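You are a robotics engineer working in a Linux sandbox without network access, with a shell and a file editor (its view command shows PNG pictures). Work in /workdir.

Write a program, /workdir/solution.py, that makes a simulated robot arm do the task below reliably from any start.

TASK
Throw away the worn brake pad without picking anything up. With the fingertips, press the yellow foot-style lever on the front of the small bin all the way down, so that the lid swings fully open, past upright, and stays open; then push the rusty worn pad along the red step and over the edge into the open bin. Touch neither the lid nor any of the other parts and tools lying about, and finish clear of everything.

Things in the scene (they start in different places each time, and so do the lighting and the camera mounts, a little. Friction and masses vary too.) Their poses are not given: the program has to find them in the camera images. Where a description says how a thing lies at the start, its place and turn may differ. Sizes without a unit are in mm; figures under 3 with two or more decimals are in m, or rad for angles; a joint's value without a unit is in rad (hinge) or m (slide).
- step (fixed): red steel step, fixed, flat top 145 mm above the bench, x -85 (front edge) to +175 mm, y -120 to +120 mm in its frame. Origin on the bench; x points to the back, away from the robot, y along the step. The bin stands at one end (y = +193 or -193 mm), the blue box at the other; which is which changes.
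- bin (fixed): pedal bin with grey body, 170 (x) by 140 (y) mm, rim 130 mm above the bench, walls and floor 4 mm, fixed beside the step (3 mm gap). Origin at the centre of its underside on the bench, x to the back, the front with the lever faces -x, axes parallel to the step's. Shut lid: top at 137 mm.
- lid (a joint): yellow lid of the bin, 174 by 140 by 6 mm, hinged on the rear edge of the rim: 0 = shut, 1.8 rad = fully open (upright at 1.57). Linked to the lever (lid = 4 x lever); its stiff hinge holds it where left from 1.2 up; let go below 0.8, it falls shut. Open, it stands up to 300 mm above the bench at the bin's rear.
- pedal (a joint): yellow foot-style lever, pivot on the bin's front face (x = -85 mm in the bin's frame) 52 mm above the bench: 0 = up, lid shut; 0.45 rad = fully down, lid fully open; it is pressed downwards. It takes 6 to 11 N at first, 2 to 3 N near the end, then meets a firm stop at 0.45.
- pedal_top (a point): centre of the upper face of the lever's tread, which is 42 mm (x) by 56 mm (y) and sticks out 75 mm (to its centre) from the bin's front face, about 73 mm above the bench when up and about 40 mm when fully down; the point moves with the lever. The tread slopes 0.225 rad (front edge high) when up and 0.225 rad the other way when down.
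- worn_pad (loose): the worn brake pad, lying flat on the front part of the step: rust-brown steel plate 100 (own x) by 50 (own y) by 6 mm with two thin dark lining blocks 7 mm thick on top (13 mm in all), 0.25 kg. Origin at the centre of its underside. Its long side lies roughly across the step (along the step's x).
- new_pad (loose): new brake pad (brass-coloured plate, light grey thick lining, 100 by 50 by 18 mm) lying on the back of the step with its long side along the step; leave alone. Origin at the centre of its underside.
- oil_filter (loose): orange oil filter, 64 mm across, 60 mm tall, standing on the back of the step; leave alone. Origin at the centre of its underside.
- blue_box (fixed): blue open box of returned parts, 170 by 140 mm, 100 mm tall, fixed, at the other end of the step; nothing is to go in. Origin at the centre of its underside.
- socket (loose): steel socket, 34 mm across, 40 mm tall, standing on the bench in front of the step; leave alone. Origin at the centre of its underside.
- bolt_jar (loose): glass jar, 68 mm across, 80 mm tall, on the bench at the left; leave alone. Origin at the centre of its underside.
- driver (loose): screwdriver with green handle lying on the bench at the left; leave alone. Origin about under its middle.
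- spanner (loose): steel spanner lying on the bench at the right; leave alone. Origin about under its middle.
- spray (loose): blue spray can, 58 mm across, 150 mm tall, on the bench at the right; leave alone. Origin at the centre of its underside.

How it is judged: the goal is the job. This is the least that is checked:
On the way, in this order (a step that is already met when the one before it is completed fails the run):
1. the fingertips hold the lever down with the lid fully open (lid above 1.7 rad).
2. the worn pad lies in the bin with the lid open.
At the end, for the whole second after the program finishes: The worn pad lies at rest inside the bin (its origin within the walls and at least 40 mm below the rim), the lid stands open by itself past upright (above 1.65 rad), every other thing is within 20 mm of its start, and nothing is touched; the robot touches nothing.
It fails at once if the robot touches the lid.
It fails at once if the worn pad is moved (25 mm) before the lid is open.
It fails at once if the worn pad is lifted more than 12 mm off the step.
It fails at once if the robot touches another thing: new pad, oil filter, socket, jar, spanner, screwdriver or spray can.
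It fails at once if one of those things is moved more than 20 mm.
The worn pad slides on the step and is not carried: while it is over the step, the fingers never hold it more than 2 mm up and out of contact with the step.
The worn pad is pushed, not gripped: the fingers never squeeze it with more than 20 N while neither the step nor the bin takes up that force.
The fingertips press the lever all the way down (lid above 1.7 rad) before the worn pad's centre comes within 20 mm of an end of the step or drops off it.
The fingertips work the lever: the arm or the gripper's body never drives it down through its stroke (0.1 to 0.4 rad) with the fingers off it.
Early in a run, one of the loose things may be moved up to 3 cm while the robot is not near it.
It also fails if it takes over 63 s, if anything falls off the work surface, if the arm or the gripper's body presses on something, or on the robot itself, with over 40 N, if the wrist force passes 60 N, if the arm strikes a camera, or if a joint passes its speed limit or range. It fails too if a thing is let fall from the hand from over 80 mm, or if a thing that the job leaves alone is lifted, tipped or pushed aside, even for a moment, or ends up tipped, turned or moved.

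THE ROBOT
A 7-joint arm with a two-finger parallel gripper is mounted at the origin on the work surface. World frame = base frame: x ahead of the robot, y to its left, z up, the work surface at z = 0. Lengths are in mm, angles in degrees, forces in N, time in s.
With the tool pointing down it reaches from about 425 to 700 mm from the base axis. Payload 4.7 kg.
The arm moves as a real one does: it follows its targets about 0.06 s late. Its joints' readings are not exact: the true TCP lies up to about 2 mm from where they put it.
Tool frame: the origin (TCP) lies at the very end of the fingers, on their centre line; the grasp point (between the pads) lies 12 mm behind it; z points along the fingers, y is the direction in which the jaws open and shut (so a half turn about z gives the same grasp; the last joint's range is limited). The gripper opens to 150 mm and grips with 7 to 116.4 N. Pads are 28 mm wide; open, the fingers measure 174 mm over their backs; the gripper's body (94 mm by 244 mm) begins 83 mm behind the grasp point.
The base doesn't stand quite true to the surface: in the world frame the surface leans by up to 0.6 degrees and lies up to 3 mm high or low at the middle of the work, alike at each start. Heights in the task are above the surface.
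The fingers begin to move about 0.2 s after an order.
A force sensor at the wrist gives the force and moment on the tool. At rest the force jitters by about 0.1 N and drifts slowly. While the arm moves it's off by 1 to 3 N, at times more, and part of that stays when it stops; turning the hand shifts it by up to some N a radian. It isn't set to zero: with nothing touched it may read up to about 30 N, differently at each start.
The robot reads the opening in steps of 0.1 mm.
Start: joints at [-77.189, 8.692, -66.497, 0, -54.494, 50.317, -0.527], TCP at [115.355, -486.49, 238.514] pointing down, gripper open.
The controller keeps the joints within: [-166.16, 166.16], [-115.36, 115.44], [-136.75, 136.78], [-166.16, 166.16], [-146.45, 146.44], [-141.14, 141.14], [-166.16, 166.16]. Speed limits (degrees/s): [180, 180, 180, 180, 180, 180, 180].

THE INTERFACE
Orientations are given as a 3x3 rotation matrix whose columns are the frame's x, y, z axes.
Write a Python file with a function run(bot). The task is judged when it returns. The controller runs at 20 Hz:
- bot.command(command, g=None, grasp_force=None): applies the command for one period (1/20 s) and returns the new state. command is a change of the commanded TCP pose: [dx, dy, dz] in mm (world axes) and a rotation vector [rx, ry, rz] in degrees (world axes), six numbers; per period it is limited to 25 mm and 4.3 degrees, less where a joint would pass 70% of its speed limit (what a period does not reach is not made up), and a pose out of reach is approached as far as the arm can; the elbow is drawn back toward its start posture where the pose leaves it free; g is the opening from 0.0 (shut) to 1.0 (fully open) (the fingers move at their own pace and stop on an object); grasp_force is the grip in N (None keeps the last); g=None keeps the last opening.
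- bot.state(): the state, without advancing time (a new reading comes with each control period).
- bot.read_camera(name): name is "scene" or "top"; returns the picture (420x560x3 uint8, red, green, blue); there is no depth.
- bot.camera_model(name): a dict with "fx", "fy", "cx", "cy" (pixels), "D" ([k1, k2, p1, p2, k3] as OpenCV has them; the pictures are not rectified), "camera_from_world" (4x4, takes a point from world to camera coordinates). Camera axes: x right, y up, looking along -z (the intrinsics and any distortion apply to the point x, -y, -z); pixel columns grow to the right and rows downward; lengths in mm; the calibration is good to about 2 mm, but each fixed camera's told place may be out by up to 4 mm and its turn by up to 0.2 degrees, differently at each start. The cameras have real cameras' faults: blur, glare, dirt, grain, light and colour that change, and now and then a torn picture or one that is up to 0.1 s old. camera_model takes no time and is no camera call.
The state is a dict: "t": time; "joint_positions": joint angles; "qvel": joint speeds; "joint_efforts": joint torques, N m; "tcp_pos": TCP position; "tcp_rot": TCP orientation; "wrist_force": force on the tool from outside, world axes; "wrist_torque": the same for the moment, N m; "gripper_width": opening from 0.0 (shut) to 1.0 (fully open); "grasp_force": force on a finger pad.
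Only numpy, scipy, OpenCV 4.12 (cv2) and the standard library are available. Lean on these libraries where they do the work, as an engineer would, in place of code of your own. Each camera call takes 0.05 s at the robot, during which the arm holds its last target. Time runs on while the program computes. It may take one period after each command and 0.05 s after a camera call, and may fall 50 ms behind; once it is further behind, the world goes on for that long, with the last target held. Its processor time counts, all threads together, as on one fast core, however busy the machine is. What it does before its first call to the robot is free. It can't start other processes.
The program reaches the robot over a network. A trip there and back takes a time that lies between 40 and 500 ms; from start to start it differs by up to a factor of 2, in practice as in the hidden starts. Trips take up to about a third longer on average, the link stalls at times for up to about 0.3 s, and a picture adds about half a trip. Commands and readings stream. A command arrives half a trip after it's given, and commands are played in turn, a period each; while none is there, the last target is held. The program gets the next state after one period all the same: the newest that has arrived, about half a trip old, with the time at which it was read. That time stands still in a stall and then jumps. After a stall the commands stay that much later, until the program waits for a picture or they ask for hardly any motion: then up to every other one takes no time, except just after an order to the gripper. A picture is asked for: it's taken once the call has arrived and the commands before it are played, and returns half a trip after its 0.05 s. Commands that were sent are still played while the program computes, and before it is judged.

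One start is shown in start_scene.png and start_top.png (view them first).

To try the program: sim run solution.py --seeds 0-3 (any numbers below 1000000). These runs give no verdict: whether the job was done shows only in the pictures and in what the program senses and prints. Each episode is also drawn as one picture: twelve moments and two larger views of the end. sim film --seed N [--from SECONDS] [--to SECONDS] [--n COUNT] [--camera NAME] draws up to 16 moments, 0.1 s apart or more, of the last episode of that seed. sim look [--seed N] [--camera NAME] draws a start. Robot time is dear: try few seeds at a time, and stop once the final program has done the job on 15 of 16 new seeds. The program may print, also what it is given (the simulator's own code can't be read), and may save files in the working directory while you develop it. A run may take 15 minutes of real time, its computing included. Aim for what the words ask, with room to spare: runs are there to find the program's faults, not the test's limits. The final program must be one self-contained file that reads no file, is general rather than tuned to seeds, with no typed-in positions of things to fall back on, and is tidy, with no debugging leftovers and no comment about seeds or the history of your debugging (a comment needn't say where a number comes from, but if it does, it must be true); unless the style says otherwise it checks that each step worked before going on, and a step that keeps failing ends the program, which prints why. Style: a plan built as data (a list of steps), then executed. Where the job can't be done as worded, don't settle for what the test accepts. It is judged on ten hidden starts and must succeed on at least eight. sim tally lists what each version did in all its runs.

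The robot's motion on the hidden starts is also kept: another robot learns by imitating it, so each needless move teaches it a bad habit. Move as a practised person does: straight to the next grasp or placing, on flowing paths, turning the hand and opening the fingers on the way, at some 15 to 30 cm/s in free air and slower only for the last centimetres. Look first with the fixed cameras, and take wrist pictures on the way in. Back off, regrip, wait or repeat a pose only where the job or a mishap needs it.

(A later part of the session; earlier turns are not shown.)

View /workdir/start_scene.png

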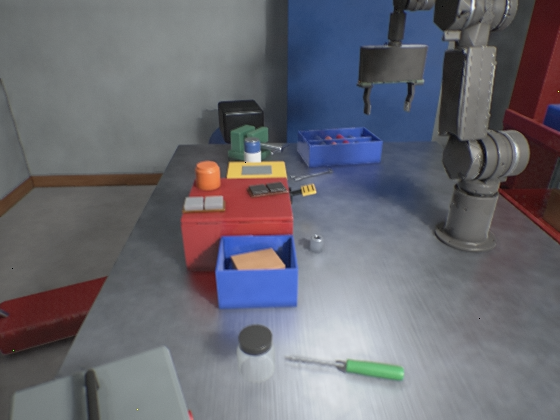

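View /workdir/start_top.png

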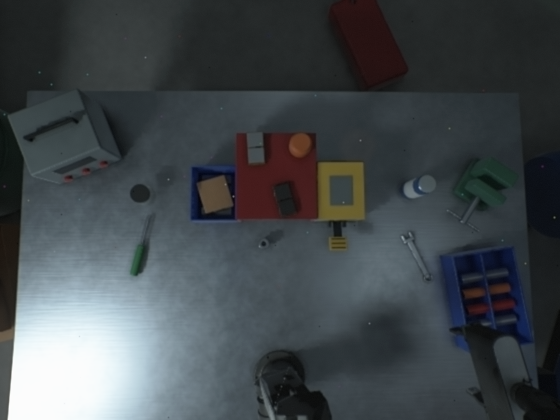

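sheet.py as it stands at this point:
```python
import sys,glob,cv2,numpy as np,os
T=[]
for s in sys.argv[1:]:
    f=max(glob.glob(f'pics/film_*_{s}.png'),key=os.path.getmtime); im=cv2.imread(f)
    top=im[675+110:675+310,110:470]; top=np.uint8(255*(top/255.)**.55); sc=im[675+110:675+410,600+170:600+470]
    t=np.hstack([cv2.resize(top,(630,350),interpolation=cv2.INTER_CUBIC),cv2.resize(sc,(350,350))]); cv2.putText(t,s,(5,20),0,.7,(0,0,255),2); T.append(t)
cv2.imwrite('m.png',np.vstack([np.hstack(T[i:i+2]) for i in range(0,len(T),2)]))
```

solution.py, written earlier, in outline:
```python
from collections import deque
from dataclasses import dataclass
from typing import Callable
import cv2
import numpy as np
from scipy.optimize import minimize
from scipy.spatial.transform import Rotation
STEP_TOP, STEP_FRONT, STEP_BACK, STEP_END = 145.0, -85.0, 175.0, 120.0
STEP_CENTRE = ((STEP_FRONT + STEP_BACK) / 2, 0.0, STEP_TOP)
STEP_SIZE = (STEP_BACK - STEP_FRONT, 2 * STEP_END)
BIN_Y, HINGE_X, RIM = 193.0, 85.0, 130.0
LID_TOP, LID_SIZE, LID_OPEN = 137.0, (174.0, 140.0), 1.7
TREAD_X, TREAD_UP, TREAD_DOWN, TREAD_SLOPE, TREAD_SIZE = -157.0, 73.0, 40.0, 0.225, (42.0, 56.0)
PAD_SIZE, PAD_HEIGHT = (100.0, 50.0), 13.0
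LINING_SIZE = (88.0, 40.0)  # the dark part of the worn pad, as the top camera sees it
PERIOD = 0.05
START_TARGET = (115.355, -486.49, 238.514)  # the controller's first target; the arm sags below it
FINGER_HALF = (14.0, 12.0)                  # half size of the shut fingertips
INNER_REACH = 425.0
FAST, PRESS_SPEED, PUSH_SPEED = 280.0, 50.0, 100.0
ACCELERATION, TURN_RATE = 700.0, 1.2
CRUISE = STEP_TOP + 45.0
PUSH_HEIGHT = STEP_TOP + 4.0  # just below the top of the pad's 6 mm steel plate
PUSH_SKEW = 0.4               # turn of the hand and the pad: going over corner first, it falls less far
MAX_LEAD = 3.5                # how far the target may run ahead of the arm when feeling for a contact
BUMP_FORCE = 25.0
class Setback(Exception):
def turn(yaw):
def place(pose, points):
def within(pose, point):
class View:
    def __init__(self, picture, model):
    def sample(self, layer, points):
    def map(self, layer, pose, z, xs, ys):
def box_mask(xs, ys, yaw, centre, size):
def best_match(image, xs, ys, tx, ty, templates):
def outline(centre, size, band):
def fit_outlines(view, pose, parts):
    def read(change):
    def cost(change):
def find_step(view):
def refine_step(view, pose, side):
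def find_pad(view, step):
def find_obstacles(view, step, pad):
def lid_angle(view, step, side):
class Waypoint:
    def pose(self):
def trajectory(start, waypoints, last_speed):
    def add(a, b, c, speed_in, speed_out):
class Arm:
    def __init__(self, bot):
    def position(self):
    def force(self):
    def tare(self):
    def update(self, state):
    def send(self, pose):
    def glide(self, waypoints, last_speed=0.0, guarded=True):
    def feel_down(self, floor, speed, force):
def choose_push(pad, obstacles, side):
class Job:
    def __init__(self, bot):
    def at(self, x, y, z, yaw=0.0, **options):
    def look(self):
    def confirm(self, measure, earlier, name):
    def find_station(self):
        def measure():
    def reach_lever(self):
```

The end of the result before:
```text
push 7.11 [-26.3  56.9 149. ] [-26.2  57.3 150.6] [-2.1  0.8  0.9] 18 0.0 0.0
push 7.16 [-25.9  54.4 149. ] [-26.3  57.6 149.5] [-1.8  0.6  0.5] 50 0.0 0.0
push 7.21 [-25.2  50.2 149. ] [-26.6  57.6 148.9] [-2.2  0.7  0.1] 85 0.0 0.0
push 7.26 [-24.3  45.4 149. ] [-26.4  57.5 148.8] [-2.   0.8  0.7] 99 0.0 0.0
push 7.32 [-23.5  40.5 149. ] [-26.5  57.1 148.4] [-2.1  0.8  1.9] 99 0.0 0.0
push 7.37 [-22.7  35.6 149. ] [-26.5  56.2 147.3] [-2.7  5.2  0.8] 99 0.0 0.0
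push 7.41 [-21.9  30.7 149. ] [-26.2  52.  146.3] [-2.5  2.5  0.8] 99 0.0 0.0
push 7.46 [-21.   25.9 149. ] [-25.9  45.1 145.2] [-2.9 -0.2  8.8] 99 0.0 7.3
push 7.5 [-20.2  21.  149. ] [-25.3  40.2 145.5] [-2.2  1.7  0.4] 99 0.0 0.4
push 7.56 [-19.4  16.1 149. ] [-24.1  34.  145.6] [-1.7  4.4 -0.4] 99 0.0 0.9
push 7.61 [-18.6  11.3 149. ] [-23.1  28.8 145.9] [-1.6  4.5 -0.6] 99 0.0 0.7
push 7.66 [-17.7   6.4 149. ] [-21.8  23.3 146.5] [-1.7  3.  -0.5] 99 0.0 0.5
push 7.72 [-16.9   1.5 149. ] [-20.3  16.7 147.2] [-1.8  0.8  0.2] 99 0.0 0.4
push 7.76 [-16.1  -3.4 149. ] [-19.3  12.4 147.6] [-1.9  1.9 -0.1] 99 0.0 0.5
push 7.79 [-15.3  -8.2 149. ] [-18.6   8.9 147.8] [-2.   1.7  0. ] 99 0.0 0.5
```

```bash
cd /workdir; cat > tv7.py <<'E'
from solution import *
import pickle,glob
np.set_printoptions(precision=2,suppress=True,linewidth=200)
m=pickle.load(open('data/cap0.pkl','rb'))['top_m'];o=[]
for f in glob.glob('looks/top_*.png'):
    v=View(cv2.imread(f)[...,::-1],m); r,side=find_step(v); st=refine_step(v,r,side); pad=find_pad(v,st); sk,h=choose_push(pad,find_obstacles(v,st,pad),side)
    o.append([h[0]/abs(h[1]),pad[0]+h[0]/abs(h[1])*(120-side*pad[1])-side*25*(np.sin(sk)-np.sin(pad[2]))])
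o=np.array(o);print(len(o),o.min(0),o.max(0))
for k in range(23):
    L,P,m,st,side=pickle.load(open(f'data/run{k}.pkl','rb')); print(k,''.join('-' if find_pad(View(p,m),st) is None else 'P' for _,_,p in P),end='  ')
E
python3 tv7.py; awk 'length>120{print FNR": "length}' solution.py; for r in 3000-3003 3004-3007; do sim run solution.py --seeds $r | grep -v drawn; done; python3 sheet.py $(seq 3000 3007); sim tally | tail -1
```

View /workdir/m.png

```text
96 [-0.05 -9.77] [ 0.25 -8.  ]
0 PPP-  1 PPPP-  2 PPP-  3 PPP-  4 PPP-  5 PPP--  6 PPP--  7 PPP--  8 PPP--  9 PPPPPPPP--  10 PPPPP--  11 PPP--  12 PPP--  13 PPP--  14 PPPP------------  15 PPP--  16 PPP--  17 PPP--  18 PPPP--  19 PPP--  20 PPP--  21 PPP--  22 PPP--  seed 3000: ran (13.57 s, 0.08 s of it while the program computed)
  peaks (forces smoothed over 0.04 s; joint_speed as a share of its limit): {'wrist_N': 30.17, 'joint_speed': 0.29}
  printed:
    Done: the lid stands open and the worn pad has gone over the edge.
seed 3001: ran (11.62 s)
  peaks (forces smoothed over 0.04 s; joint_speed as a share of its limit): {'wrist_N': 32.89, 'joint_speed': 0.28}
  printed:
    Done: the lid stands open and the worn pad has gone over the edge.
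seed 3002: ran (11.54 s, 0.11 s of it while the program computed)
  peaks (forces smoothed over 0.04 s; joint_speed as a share of its limit): {'wrist_N': 34.35, 'joint_speed': 0.4}
  printed:
    Done: the lid stands open and the worn pad has gone over the edge.
seed 3003: ran (12.07 s, 0.08 s of it while the program computed)
  peaks (forces smoothed over 0.04 s; joint_speed as a share of its limit): {'wrist_N': 32.48, 'joint_speed': 0.32}
  printed:
    Done: the lid stands open and the worn pad has gone over the edge.
4 run
seed 3004: ran (13.18 s)
  peaks (forces smoothed over 0.04 s; joint_speed as a share of its limit): {'wrist_N': 33.09, 'joint_speed': 0.37}
  printed:
    Done: the lid stands open and the worn pad has gone over the edge.
seed 3005: ran (12.98 s, 0.06 s of it while the program computed)
  peaks (forces smoothed over 0.04 s; joint_speed as a share of its limit): {'wrist_N': 20.7, 'joint_speed': 0.25}
  printed:
    Done: the lid stands open and the worn pad has gone over the edge.
seed 3006: ran (12.77 s, 0.05 s of it while the program computed)
  peaks (forces smoothed over 0.04 s; joint_speed as a share of its limit): {'wrist_N': 31.33, 'joint_speed': 0.32}
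  printed:
    Done: the lid stands open and the worn pad has gone over the edge.
seed 3007: ran (13.17 s)
  peaks (forces smoothed over 0.04 s; joint_speed as a share of its limit): {'wrist_N': 27.07, 'joint_speed': 0.28}
  printed:
    Done: the lid stands open and the worn pad has gone over the edge.
4 run
version 20, solution.py as it stands: 8 runs, on seeds 3000-3007; peak wrist force 34 N, highest fall 69 mm, largest shift of a thing to be left alone 0 mm
```

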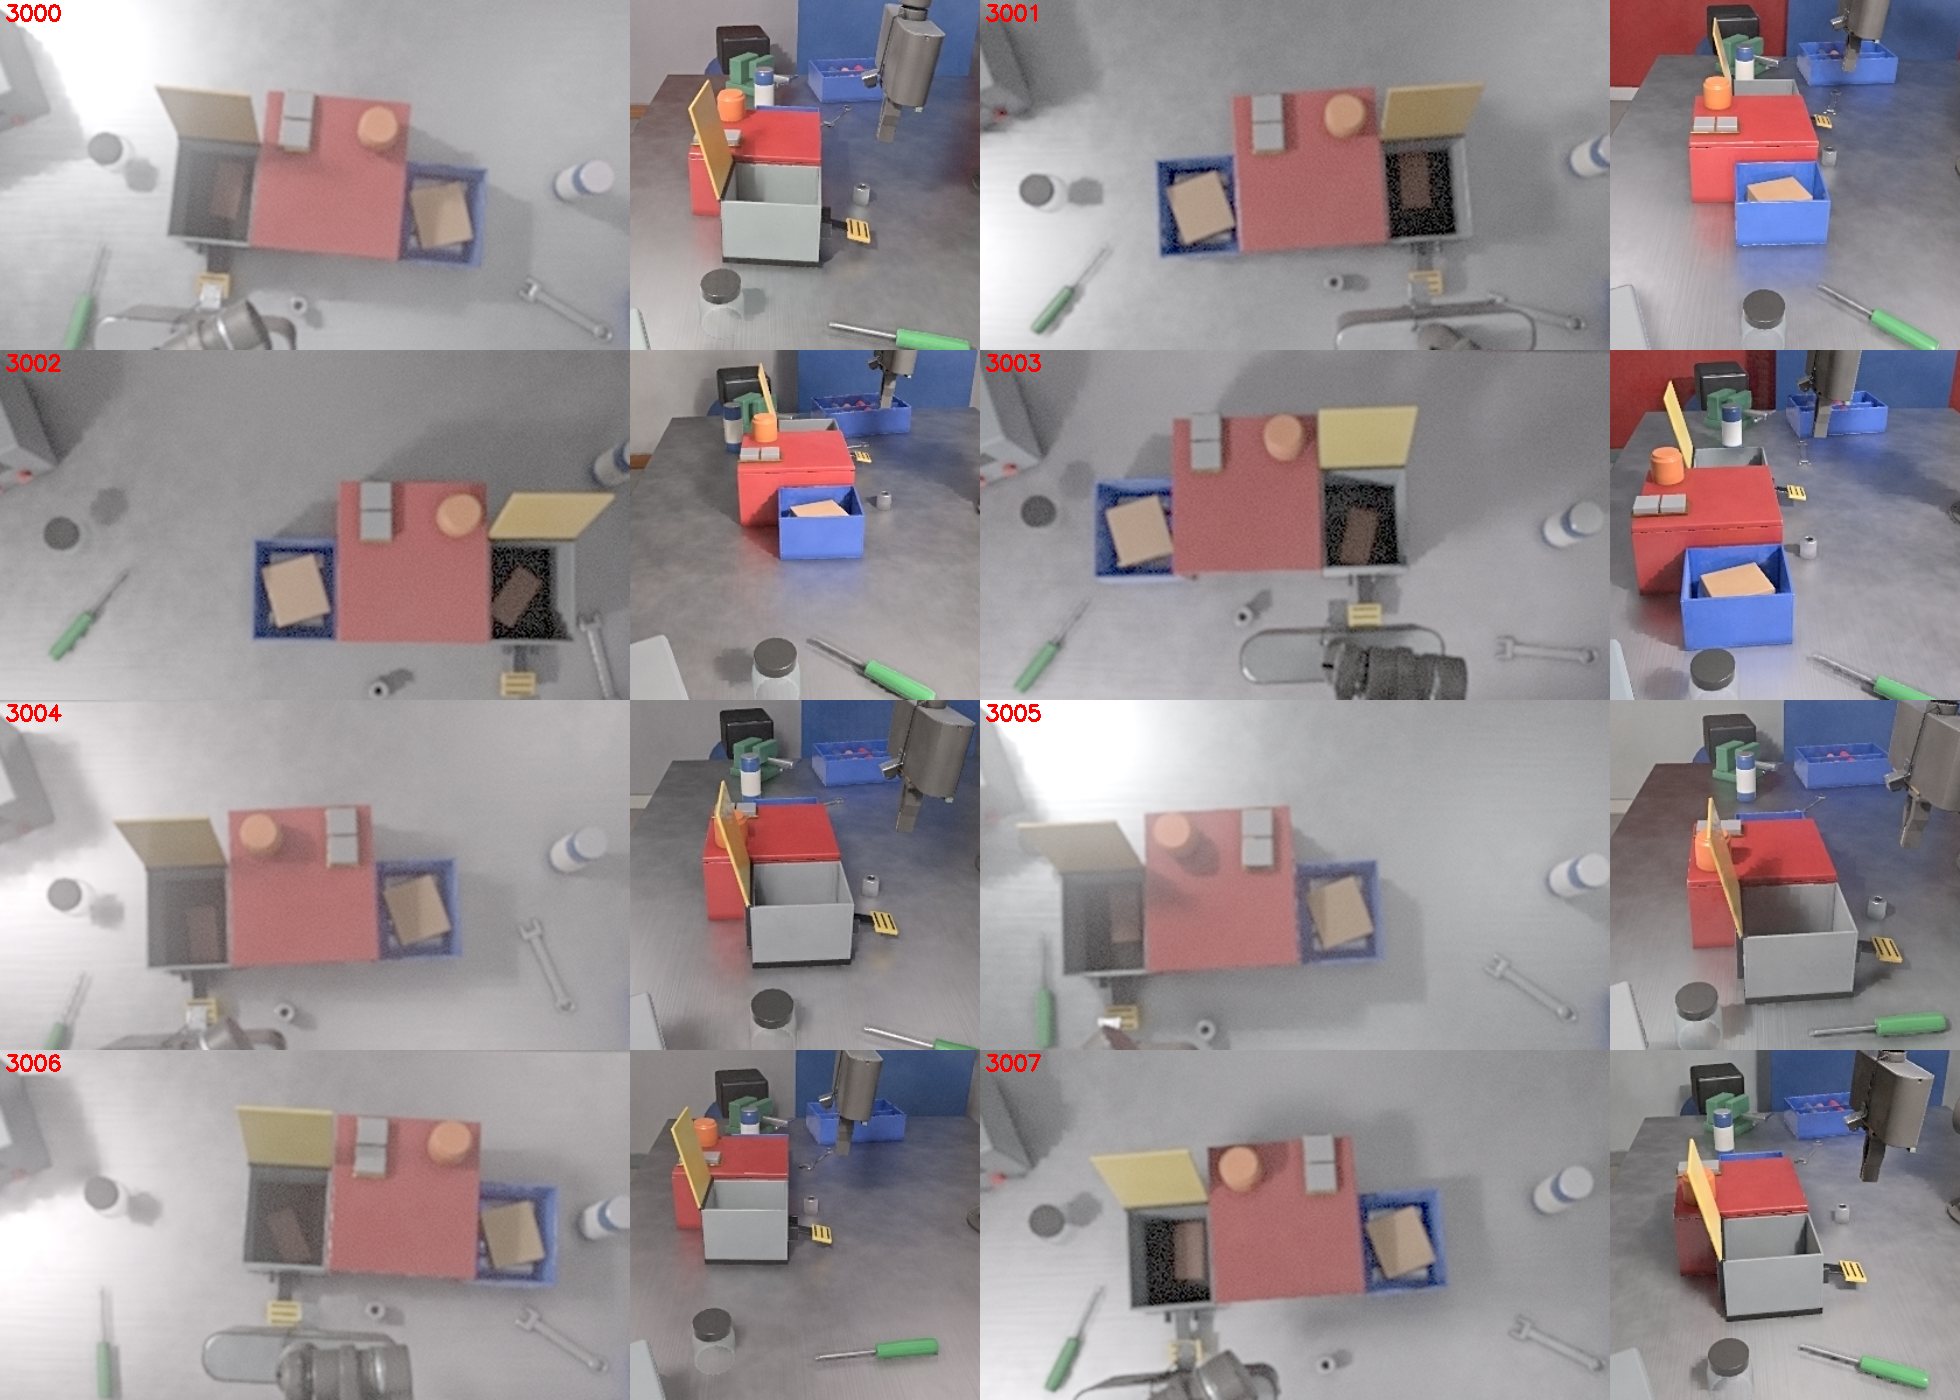

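```bash
cd /workdir; for r in 3008-3011 3012-3015; do sim run solution.py --seeds $r | grep -v drawn; done; python3 sheet.py $(seq 3008 3015); sim tally | tail -1; cat solution.py
```

View /workdir/m.png

```text
seed 3008: ran (12.21 s)
  peaks (forces smoothed over 0.04 s; joint_speed as a share of its limit): {'wrist_N': 30.87, 'joint_speed': 0.32}
  printed:
    Done: the lid stands open and the worn pad has gone over the edge.
seed 3009: ran (12.72 s, 0.06 s of it while the program computed)
  peaks (forces smoothed over 0.04 s; joint_speed as a share of its limit): {'wrist_N': 26.76, 'joint_speed': 0.3}
  printed:
    Done: the lid stands open and the worn pad has gone over the edge.
seed 3010: ran (15.32 s, 0.06 s of it while the program computed)
  peaks (forces smoothed over 0.04 s; joint_speed as a share of its limit): {'wrist_N': 33.35, 'joint_speed': 0.37}
  printed:
    push the worn pad into the bin, try 1: the worn pad is still on the step
    push the worn pad into the bin, try 2: the pictures do not agree on where the worn pad is
    push the worn pad into the bin, try 3: the pictures do not agree on where the worn pad is
    Stopped: could not push the worn pad into the bin.
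seed 3011: ran (11.97 s, 0.08 s of it while the program computed)
  peaks (forces smoothed over 0.04 s; joint_speed as a share of its limit): {'wrist_N': 26.54, 'joint_speed': 0.33}
  printed:
    Done: the lid stands open and the worn pad has gone over the edge.
4 run
seed 3012: ran (11.87 s)
  peaks (forces smoothed over 0.04 s; joint_speed as a share of its limit): {'wrist_N': 28.69, 'joint_speed': 0.32}
  printed:
    Done: the lid stands open and the worn pad has gone over the edge.
seed 3013: ran (10.62 s, 0.06 s of it while the program computed)
  peaks (forces smoothed over 0.04 s; joint_speed as a share of its limit): {'wrist_N': 23.65, 'joint_speed': 0.27}
  printed:
    Done: the lid stands open and the worn pad has gone over the edge.
seed 3014: ran (10.96 s, 0.07 s of it while the program computed)
  peaks (forces smoothed over 0.04 s; joint_speed as a share of its limit): {'wrist_N': 19.33, 'joint_speed': 0.37}
  printed:
    Done: the lid stands open and the worn pad has gone over the edge.
seed 3015: ran (11.58 s, 0.05 s of it while the program computed)
  peaks (forces smoothed over 0.04 s; joint_speed as a share of its limit): {'wrist_N': 30.2, 'joint_speed': 0.36}
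  printed:
    Done: the lid stands open and the worn pad has gone over the edge.
4 run
version 20, solution.py as it stands: 16 runs, on seeds 3000-3015; peak wrist force 34 N, highest fall 70 mm, largest shift of a thing to be left alone 0 mm
"""Open the pedal bin with the fingertips, then push the worn brake pad off the step into it.

Lengths are in mm and angles in rad. Routes are laid out in the step's frame: x to the back, y along
the step, z above the bench. PLAN, at the end of the file, lists the steps; run() executes them.
"""
from collections import deque
from dataclasses import dataclass
from typing import Callable

import cv2
import numpy as np
from scipy.optimize import minimize
from scipy.spatial.transform import Rotation

# Sizes of the things.
STEP_TOP, STEP_FRONT, STEP_BACK, STEP_END = 145.0, -85.0, 175.0, 120.0
STEP_CENTRE = ((STEP_FRONT + STEP_BACK) / 2, 0.0, STEP_TOP)
STEP_SIZE = (STEP_BACK - STEP_FRONT, 2 * STEP_END)
BIN_Y, HINGE_X, RIM = 193.0, 85.0, 130.0
LID_TOP, LID_SIZE, LID_OPEN = 137.0, (174.0, 140.0), 1.7
TREAD_X, TREAD_UP, TREAD_DOWN, TREAD_SLOPE, TREAD_SIZE = -157.0, 73.0, 40.0, 0.225, (42.0, 56.0)
PAD_SIZE, PAD_HEIGHT = (100.0, 50.0), 13.0
LINING_SIZE = (88.0, 40.0)  # the dark part of the worn pad, as the top camera sees it

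# The robot.
PERIOD = 0.05
START_TARGET = (115.355, -486.49, 238.514)  # the controller's first target; the arm sags below it
FINGER_HALF = (14.0, 12.0)                  # half size of the shut fingertips
INNER_REACH = 425.0

# The motion.
FAST, PRESS_SPEED, PUSH_SPEED = 280.0, 50.0, 100.0
ACCELERATION, TURN_RATE = 700.0, 1.2
CRUISE = STEP_TOP + 45.0
PUSH_HEIGHT = STEP_TOP + 4.0  # just below the top of the pad's 6 mm steel plate
PUSH_SKEW = 0.4               # turn of the hand and the pad: going over corner first, it falls less far
MAX_LEAD = 3.5                # how far the target may run ahead of the arm when feeling for a contact
BUMP_FORCE = 25.0


class Setback(Exception):
    """A step did not work; the message says why."""


def turn(yaw):
    c, s = np.cos(yaw), np.sin(yaw)
    return np.array([[c, -s, 0.0], [s, c, 0.0], [0.0, 0.0, 1.0]])


def place(pose, points):
    """Take points from the level frame pose = (x, y, yaw) to that frame's parent."""
    return np.asarray(points, float) @ turn(pose[2]).T + [pose[0], pose[1], 0.0]


def within(pose, point):
    """The inverse of place, for one point."""
    return turn(-pose[2]) @ (np.asarray(point, float) - [pose[0], pose[1], 0.0])


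# ---------------------------------------------------------------- seeing

class View:
    """A picture from the top camera, as colour layers that can be read at places in the world."""

    def __init__(self, picture, model):
        self.K = np.array([[model["fx"], 0, model["cx"]], [0, model["fy"], model["cy"]], [0, 0, 1]])
        self.D = np.asarray(model["D"], float)
        self.T = np.diag([1.0, -1.0, -1.0]) @ np.asarray(model["camera_from_world"], float)[:3]
        self.rvec = cv2.Rodrigues(self.T[:, :3])[0]
        rgb = cv2.GaussianBlur(picture.astype(np.float32), (0, 0), 0.6)
        grey = np.median(rgb[::8, ::8].reshape(-1, 3), axis=0) + 1
        r, g, b = cv2.split(rgb * (grey.mean() / grey).astype(np.float32))
        # The plain colour differences keep edges in their place; divided by the brightness they ignore shadows.
        self.plain_red, self.plain_yellow = np.maximum(r - g, 0), np.maximum(np.minimum(r, g) - b, 0)
        light = (r + g + b) / 3 + 4
        self.red, self.yellow = self.plain_red / light, self.plain_yellow / light

    def sample(self, layer, points):
        """The layer's values at world points."""
        pixels = cv2.projectPoints(points.reshape(-1, 3), self.rvec, self.T[:, 3], self.K, self.D)[0]
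        return cv2.remap(layer, pixels.astype(np.float32), None, cv2.INTER_LINEAR).reshape(points.shape[:-1])

    def map(self, layer, pose, z, xs, ys):
        """The layer on the plane z of a level frame: rows follow xs, columns follow ys."""
        R = turn(pose[2])
        plane = np.column_stack([R[:, 1] * (ys[1] - ys[0]), R[:, 0] * (xs[1] - xs[0]),
                                 place(pose, [xs[0], ys[0], z])])
        H = self.T @ np.vstack([plane, [0, 0, 1]])
        maps = cv2.initUndistortRectifyMap(self.K, self.D, np.linalg.inv(H), np.eye(3),
                                           (len(ys), len(xs)), cv2.CV_32FC1)
        return cv2.remap(layer, *maps, cv2.INTER_LINEAR)


def box_mask(xs, ys, yaw, centre, size):
    """A grid that is 1 inside a rectangle, given in a frame turned by yaw."""
    x, y = np.meshgrid(xs, ys, indexing="ij")
    u = x * np.cos(yaw) + y * np.sin(yaw) - centre[0]
    v = y * np.cos(yaw) - x * np.sin(yaw) - centre[1]
    return ((abs(u) < size[0] / 2) & (abs(v) < size[1] / 2)).astype(np.float32)


def best_match(image, xs, ys, tx, ty, templates):
    """Slide each of {key: template on tx, ty} over a map on xs, ys; the best (score, x, y, key)."""
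    found = []
    for key, template in templates.items():
        _, score, _, (col, row) = cv2.minMaxLoc(cv2.matchTemplate(image, template, cv2.TM_CCOEFF_NORMED))
        found.append((score, xs[row] - tx[0], ys[col] - ty[0], key))
    return max(found)


def outline(centre, size, band):
    """Two bands of points, just inside and just outside the edges of a level rectangle."""
    rings = [[point for sign in (-1, 1) for along in np.linspace(-0.4, 0.4, 8)
              for grow in (0.4 * way * band, way * band)
              for point in ((sign * (size[0] / 2 + grow), along * size[1], 0),
                            (along * size[0], sign * (size[1] / 2 + grow), 0))]
             for way in (-1, 1)]
    return np.array(rings) + centre


def fit_outlines(view, pose, parts):
    """Refine a level pose so that each (layer, outline) has the most contrast across its edges."""
    scale = np.array([1.0, 1.0, 0.01])

    def read(change):
        return [view.sample(layer, place(pose + change * scale, points)) for layer, points in parts]

    levels = [np.mean(abs(values)) + 1e-3 for values in read(0.0)]

    def cost(change):
        return sum(np.mean(outer - inner) / level for (inner, outer), level in zip(read(change), levels))

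    options = {"initial_simplex": np.vstack([np.zeros(3), 3 * np.eye(3)]), "xatol": 0.2, "fatol": 1e-3}
    return pose + scale * minimize(cost, np.zeros(3), method="Nelder-Mead", options=options).x


def find_step(view):
    """The step's rough pose in the world, and the end (+1 or -1 along its y) where the bin stands."""
    xs, ys = np.arange(280.0, 920, 8), np.arange(-620.0, 620, 8)
    tx, ty = np.arange(-132.0, 216, 8), np.arange(-300.0, 301, 8)
    layers = np.dstack([np.minimum(view.red / 0.5, 1), np.minimum(view.yellow / 0.3, 1)])
    templates = {(yaw, side): np.dstack([box_mask(tx, ty, yaw, STEP_CENTRE, STEP_SIZE),
                                         box_mask(tx, ty, yaw, (0, side * BIN_Y), LID_SIZE)])
                 for yaw in np.radians(np.arange(-20, 21, 4)) for side in (-1, 1)}
    score, x, y, (yaw, side) = best_match(view.map(layers, (0, 0, 0), STEP_TOP, xs, ys), xs, ys, tx, ty, templates)
    if score < 0.55:
        raise Setback("the red step and the yellow lid are not to be seen")
    return np.array([x, y, yaw]), side


def refine_step(view, pose, side):
    """The step's pose from the edges of its top, of the shut lid and of the lever's tread."""
    for band in (12.0, 6.0):
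        top = outline(STEP_CENTRE, STEP_SIZE, band)
        top = top[:, top[0, :, 0] > STEP_FRONT + band + 1]  # the red front face hides the front edge
        pose = fit_outlines(view, pose, [
            (view.plain_red, top),
            (view.plain_yellow, outline((0, side * BIN_Y, LID_TOP), LID_SIZE, band)),
            (view.plain_yellow, outline((TREAD_X, side * BIN_Y, TREAD_UP), TREAD_SIZE, band))])
    return pose


def find_pad(view, step):
    """The worn pad's pose in the step's frame, or None if the front of the step is bare."""
    z = STEP_TOP + PAD_HEIGHT - 1
    xs, ys = np.arange(-126.0, 112, 3), np.arange(-171.0, 172, 3)
    tx, ty = np.arange(-63.0, 64, 3), np.arange(-51.0, 52, 3)
    red = view.map(view.red, step, z, xs, ys)
    on_step = box_mask(xs, ys, 0, STEP_CENTRE, np.subtract(STEP_SIZE, 10)) > 0
    paint = np.median(red[on_step])
    dark = np.where(on_step, np.clip(1 - red / paint, 0, 1), 0).astype(np.float32)
    templates = {yaw: box_mask(tx, ty, yaw, (0, 0), LINING_SIZE) for yaw in np.radians(np.arange(-48, 49, 6))}
    score, x, y, yaw = best_match(dark, xs, ys, tx, ty, templates)
    guess = np.array([*place(step, [x, y, 0])[:2], step[2] + yaw])
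    edges = outline((0, 0, z), LINING_SIZE, 7.0)
    pose = fit_outlines(view, guess, [(-view.red, edges)])
    inner, outer = view.sample(view.red, place(pose, edges))
    sharpness = np.median((outer - inner) / (outer + 0.05))  # shadow and glare have no sharp edges
    if score < 0.45 or sharpness < 0.2:
        return None
    return np.array([*within(step, [*pose[:2], 0])[:2], pose[2] - step[2]])


def find_obstacles(view, step, pad):
    """Points (x, y) of the step's top that are covered by things other than the worn pad."""
    xs, ys = np.arange(0.0, 130, 2), np.arange(10 - STEP_END, STEP_END - 9, 2)
    red, yellow = (view.map(layer, step, STEP_TOP, xs, ys) for layer in (view.red, view.yellow))
    paint = np.median(red)
    covered = (red < 0.5 * paint) | (yellow - np.median(yellow) > 0.15 * paint)
    covered &= box_mask(xs - pad[0], ys - pad[1], pad[2], (0, 0), np.add(PAD_SIZE, 16)) == 0
    rows, cols = np.nonzero(cv2.morphologyEx(covered.astype(np.uint8), cv2.MORPH_OPEN, np.ones((8, 8))))
    return np.column_stack([xs[rows], ys[cols]])


def lid_angle(view, step, side):
    """The raised lid's angle, from where its yellow underside ends; 0 if it is not standing."""
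    angles = np.arange(1.55, 1.95, 0.01)
    across = side * BIN_Y + np.linspace(-0.35, 0.35, 12) * LID_SIZE[1]
    angle, y = np.meshgrid(angles, across, indexing="ij")
    edge = np.dstack([HINGE_X - LID_SIZE[0] * np.cos(angle), y, RIM + LID_SIZE[0] * np.sin(angle)])
    inner, outer = (view.sample(view.yellow, place(step, edge + [shift, 0, 0])).mean(axis=1) for shift in (-4.0, 8.0))
    contrast = inner - outer
    return angles[np.argmax(contrast)] if contrast.max() > 0.02 else 0.0


# ---------------------------------------------------------------- moving

@dataclass
class Waypoint:
    position: np.ndarray    # of the TCP, in the world
    yaw: float
    lean: float = 0.0       # of the hand, back towards the robot
    speed: float = FAST     # on the way here
    rounding: float = 0.0   # how far from here the corner may be cut

    @property
    def pose(self):
        return np.array([*self.position, self.yaw, self.lean])


def trajectory(start, waypoints, last_speed):
    """One pose per period along the waypoints, with rounded corners and bounded acceleration."""
    corners = [start] + [point.pose for point in waypoints]
    poses, limits = [start], [0.0]

    def add(a, b, c, speed_in, speed_out):
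        length = np.linalg.norm((b - a)[:3]) + np.linalg.norm((c - b)[:3])
        if length > 0.01:
            u = np.linspace(0, 1, int(length) + 3)[1:, None]
            poses.extend((1 - u) ** 2 * a + 2 * u * (1 - u) * b + u ** 2 * c)
            limits.extend(np.linspace(speed_in, speed_out, len(u)))

    for i, point in enumerate(waypoints, 1):
        corner = corners[i]
        legs = (corners[i - 1] - corner, corners[min(i + 1, len(waypoints))] - corner)
        entry, leave = (corner + leg * min(0.5, point.rounding / (np.linalg.norm(leg[:3]) + 1e-9)) for leg in legs)
        add(poses[-1], (poses[-1] + entry) / 2, entry, point.speed, point.speed)
        add(entry, corner, leave, point.speed, waypoints[min(i, len(waypoints) - 1)].speed)
    if len(poses) < 2:
        return []

    poses, speed = np.array(poses), np.array(limits)
    steps = np.diff(poses, axis=0)
    ds = np.linalg.norm(steps[:, :3], axis=1)
    bend = np.linalg.norm(np.diff(steps[:, :3] / ds[:, None], axis=0), axis=1) / ds[1:]
    speed[1:-1] = np.minimum(speed[1:-1], np.sqrt(ACCELERATION / (bend + 1e-9)))
    speed[1:] = np.minimum(speed[1:], TURN_RATE * ds / (np.linalg.norm(steps[:, 3:], axis=1) + 1e-9))
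    speed[-1] = last_speed
    for i in range(len(ds)):
        speed[i + 1] = min(speed[i + 1], np.sqrt(speed[i] ** 2 + 2 * ACCELERATION * ds[i]))
    for i in reversed(range(len(ds))):
        speed[i] = min(speed[i], np.sqrt(speed[i + 1] ** 2 + 2 * ACCELERATION * ds[i]))
    times = np.r_[0, np.cumsum(2 * ds / (speed[1:] + speed[:-1]))]
    ticks = np.linspace(0, times[-1], int(np.ceil(times[-1] / PERIOD)) + 1)[1:]
    return np.column_stack([np.interp(ticks, times, column) for column in poses.T])


class Arm:
    """Streams poses (x, y, z, yaw, lean) to the robot with the fingers shut, and feels for contacts."""

    def __init__(self, bot):
        self.bot = bot
        self.state = bot.state()
        jaws = np.asarray(self.state["tcp_rot"])[:, 1]
        self.target = np.array([*START_TARGET, np.arctan2(-jaws[0], jaws[1]), 0.0])
        self.forces = deque([self.state["wrist_force"]] * 2, maxlen=7)
        self.tare()

    @property
    def position(self):
        return np.asarray(self.state["tcp_pos"])

    @property
    def force(self):
        return np.asarray(self.state["wrist_force"]) - self.force_zero

    def tare(self):
        self.force_zero = np.median(self.forces, axis=0)

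    def update(self, state):
        if state["t"] > self.state["t"]:
            self.forces.append(state["wrist_force"])
        self.state = state

    def send(self, pose):
        old, new = (Rotation.from_euler("ZY", [p[3], -p[4]]) for p in (self.target, pose))
        change = np.r_[pose[:3] - self.target[:3], (new * old.inv()).as_rotvec(degrees=True)]
        self.target = np.array(pose)
        self.update(self.bot.command(change, g=0.0))

    def glide(self, waypoints, last_speed=0.0, guarded=True):
        """Follow the waypoints without stopping, and give up at a bump."""
        self.update(self.bot.state())
        limit = max(BUMP_FORCE, np.linalg.norm(self.force) + 15)
        for pose in trajectory(self.target, waypoints, last_speed):
            self.send(pose)
            lasting = min(np.linalg.norm(self.forces[i] - self.force_zero) for i in (-1, -2))  # a jolt is no bump
            if guarded and lasting > limit:
                raise Setback(f"the hand met an unexpected force of {lasting:.0f} N")

    def feel_down(self, floor, speed, force):
        """Go down until the fingertips carry this force (True) or the floor is reached (False).

        The target never leads the last reading by much, which bounds the force however late that reading is.
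        """
        top = self.target[2]
        for _ in range(int(5 / PERIOD)):
            height = self.position[2]
            if self.force[2] > force and height < top + 2:
                return True
            if self.target[2] <= floor:
                return False
            pose = self.target.copy()
            pose[2] = min(pose[2], max(pose[2] - speed * PERIOD, min(height, top) - MAX_LEAD, floor))
            self.send(pose)
        raise Setback("the arm does not follow its target down")


# ---------------------------------------------------------------- the job

def choose_push(pad, obstacles, side):
    """The hand's skew and its heading (x, y): to the middle of the bin, or nearer its front if that gives room."""
    skew = np.copysign(PUSH_SKEW, pad[2])
    drift = -side * PAD_SIZE[1] / 2 * (np.sin(skew) - np.sin(pad[2]))  # in x, as the pad turns on the fingertip
    reach = np.hypot(*PAD_SIZE) / 2
    run_up = max(STEP_END - side * pad[1], 1.0)
    ahead = side * (obstacles[:, 1] - pad[1])
    obstacles, travel = obstacles[ahead > 0], np.maximum(ahead[ahead > 0] - PAD_SIZE[1] / 2, 0)
    for exit_x in np.arange(-8.0, -39, -5):
        slope = np.clip((exit_x - drift - pad[0]) / run_up, -0.5, 0.25)
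        room = np.min(obstacles[:, 0] - (pad[0] + (slope + drift / run_up) * travel + reach), initial=np.inf)
        if room >= 12:
            break
    if room < 0:
        raise Setback("another part stands in the pad's way")
    return skew, np.array([slope, side]) / np.hypot(slope, 1)


class Job:
    """What is known of the scene, and the actions and checks from which the plan is made."""

    def __init__(self, bot):
        self.bot, self.arm = bot, Arm(bot)
        self.camera = bot.camera_model("top")
        self.view = self.step = self.side = self.pad = self.skew = self.heading = None

    def at(self, x, y, z, yaw=0.0, **options):
        """A waypoint in the step's frame; at yaw 0 the jaws lie along the step."""
        return Waypoint(place(self.step, [x, y, z]), self.step[2] + yaw, **options)

    def look(self):
        self.view = View(self.bot.read_camera("top"), self.camera)

    def confirm(self, measure, earlier, name):
        """A pose on which two pictures agree, starting from an earlier measurement and the present picture."""
        for _ in range(4):
            pose = measure()
            if pose is not None and earlier is not None and np.all(abs(pose - earlier) < (4, 4, 0.07)):
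                return (pose + earlier) / 2
            earlier = pose
            self.look()
        raise Setback(f"the pictures do not agree on where {name} is")

    def find_station(self):
        def measure():
            rough, self.side = find_step(self.view)
            return refine_step(self.view, rough, self.side)

        self.look()
        self.step = self.confirm(measure, None, "the step")
        self.pad = find_pad(self.view, self.step)

    def reach_lever(self):
        """Swing round the base and come down on the tread, leaning back to give the rising lid room."""
        x, y = TREAD_X, self.side * BIN_Y
        start = self.arm.target
        above = self.at(x, y, RIM + 40, lean=TREAD_SLOPE, rounding=90)
        legs = int(np.linalg.norm((above.pose - start)[:2]) / 200) + 1
        route = []
        for pose in np.linspace(start, above.pose, legs + 1)[1:-1]:
            outwards = max(1.0, INNER_REACH / np.hypot(*pose[:2]))
            route.append(Waypoint([*pose[:2] * outwards, max(pose[2], CRUISE)], *pose[3:], rounding=np.inf))
        self.arm.glide([*route, above,
                        self.at(x, y, TREAD_UP + 12, lean=TREAD_SLOPE),
                        self.at(x, y, TREAD_DOWN + 4, lean=TREAD_SLOPE, speed=PRESS_SPEED)], last_speed=15.0)

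    def press_to_stop(self):
        if not self.arm.feel_down(TREAD_DOWN - 10, speed=14.0, force=11.0):
            raise Setback("the lever's stop was not felt")

    def check_lid(self):
        for _ in range(3):
            self.look()
            if lid_angle(self.view, self.step, self.side) > LID_OPEN:
                return
        raise Setback("the lid does not stand fully open")

    def aim(self):
        self.pad = self.confirm(lambda: find_pad(self.view, self.step), self.pad, "the worn pad")
        self.skew, self.heading = choose_push(self.pad, find_obstacles(self.view, self.step, self.pad), self.side)

    def reach_pad(self):
        """Rise, pass over the pad and come down just behind it, the finger's back in line with its centre."""
        normal, facing = (self.side * turn(yaw)[:2, 1] for yaw in (self.pad[2], self.skew))
        gap = PAD_SIZE[1] / 2 + FINGER_HALF[0] * abs(np.sin(self.skew - self.pad[2])) + 13
        x, y = self.pad[:2] - self.heading * gap / (normal @ self.heading) - FINGER_HALF[1] * facing
        here = within(self.step, self.arm.target[:3])
        corner = here[:2] + 0.1 * ([x, y] - here[:2])
        self.arm.glide([self.at(*corner, max(here[2], CRUISE), lean=self.arm.target[4] / 2, rounding=75),
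                        self.at(x, y, CRUISE, self.skew, rounding=30),
                        self.at(x, y, STEP_TOP + PAD_HEIGHT, self.skew)], last_speed=30.0)

    def lower_to_step(self):
        self.arm.tare()
        if self.arm.feel_down(PUSH_HEIGHT, speed=18.0, force=8.0):
            raise Setback("the fingertips came down on something")

    def push(self):
        """Push until the fingertips are over the edge, then lift away, out of the camera's view of the step."""
        here = within(self.step, self.arm.target[:3])[:2]
        length = (self.side * STEP_END - here[1]) / self.heading[1]
        edge, beyond = here + self.heading * length, here + self.heading * (length + 12)
        self.arm.glide([self.at(*edge, PUSH_HEIGHT, self.skew, speed=PUSH_SPEED, rounding=8),
                        self.at(beyond[0] - 10, beyond[1], CRUISE, self.skew, rounding=40),
                        self.lookout()])

    def lookout(self):
        return self.at(STEP_FRONT - 110, self.side * (STEP_END + 20), CRUISE + 10, lean=0.1)

    def check_pad_gone(self):
        self.look()
        self.pad = find_pad(self.view, self.step)
        if self.pad is not None:
            raise Setback("the worn pad is still on the step")

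    def back_off(self):
        """Go straight up, then to the front of the step, and look again."""
        x, y, z, yaw, lean = self.arm.target
        self.arm.glide([Waypoint([x, y, max(z, CRUISE)], yaw, lean, rounding=20), self.lookout()], guarded=False)
        self.look()


@dataclass
class Step:
    name: str
    actions: list                # carried out in turn; each raises Setback if it finds something wrong
    recover: Callable = None     # after a setback
    tries: int = 3


PLAN = [
    Step("find the step and the bin", [Job.find_station]),
    Step("open the lid", [Job.reach_lever, Job.press_to_stop, Job.check_lid], recover=Job.back_off),
    Step("push the worn pad into the bin", [Job.aim, Job.reach_pad, Job.lower_to_step, Job.push, Job.check_pad_gone],
         recover=Job.back_off),
    Step("leave the lid standing open", [Job.check_lid], tries=1),
]


def run(bot):
    job = Job(bot)
    for step in PLAN:
        for attempt in range(1, step.tries + 1):
            try:
                for action in step.actions:
                    action(job)
                break
            except Setback as reason:
                print(f"{step.name}, try {attempt}: {reason}")
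                if step.recover:
                    step.recover(job)
        else:
            print(f"Stopped: could not {step.name}.")
            return
    print("Done: the lid stands open and the worn pad has gone over the edge.")
```

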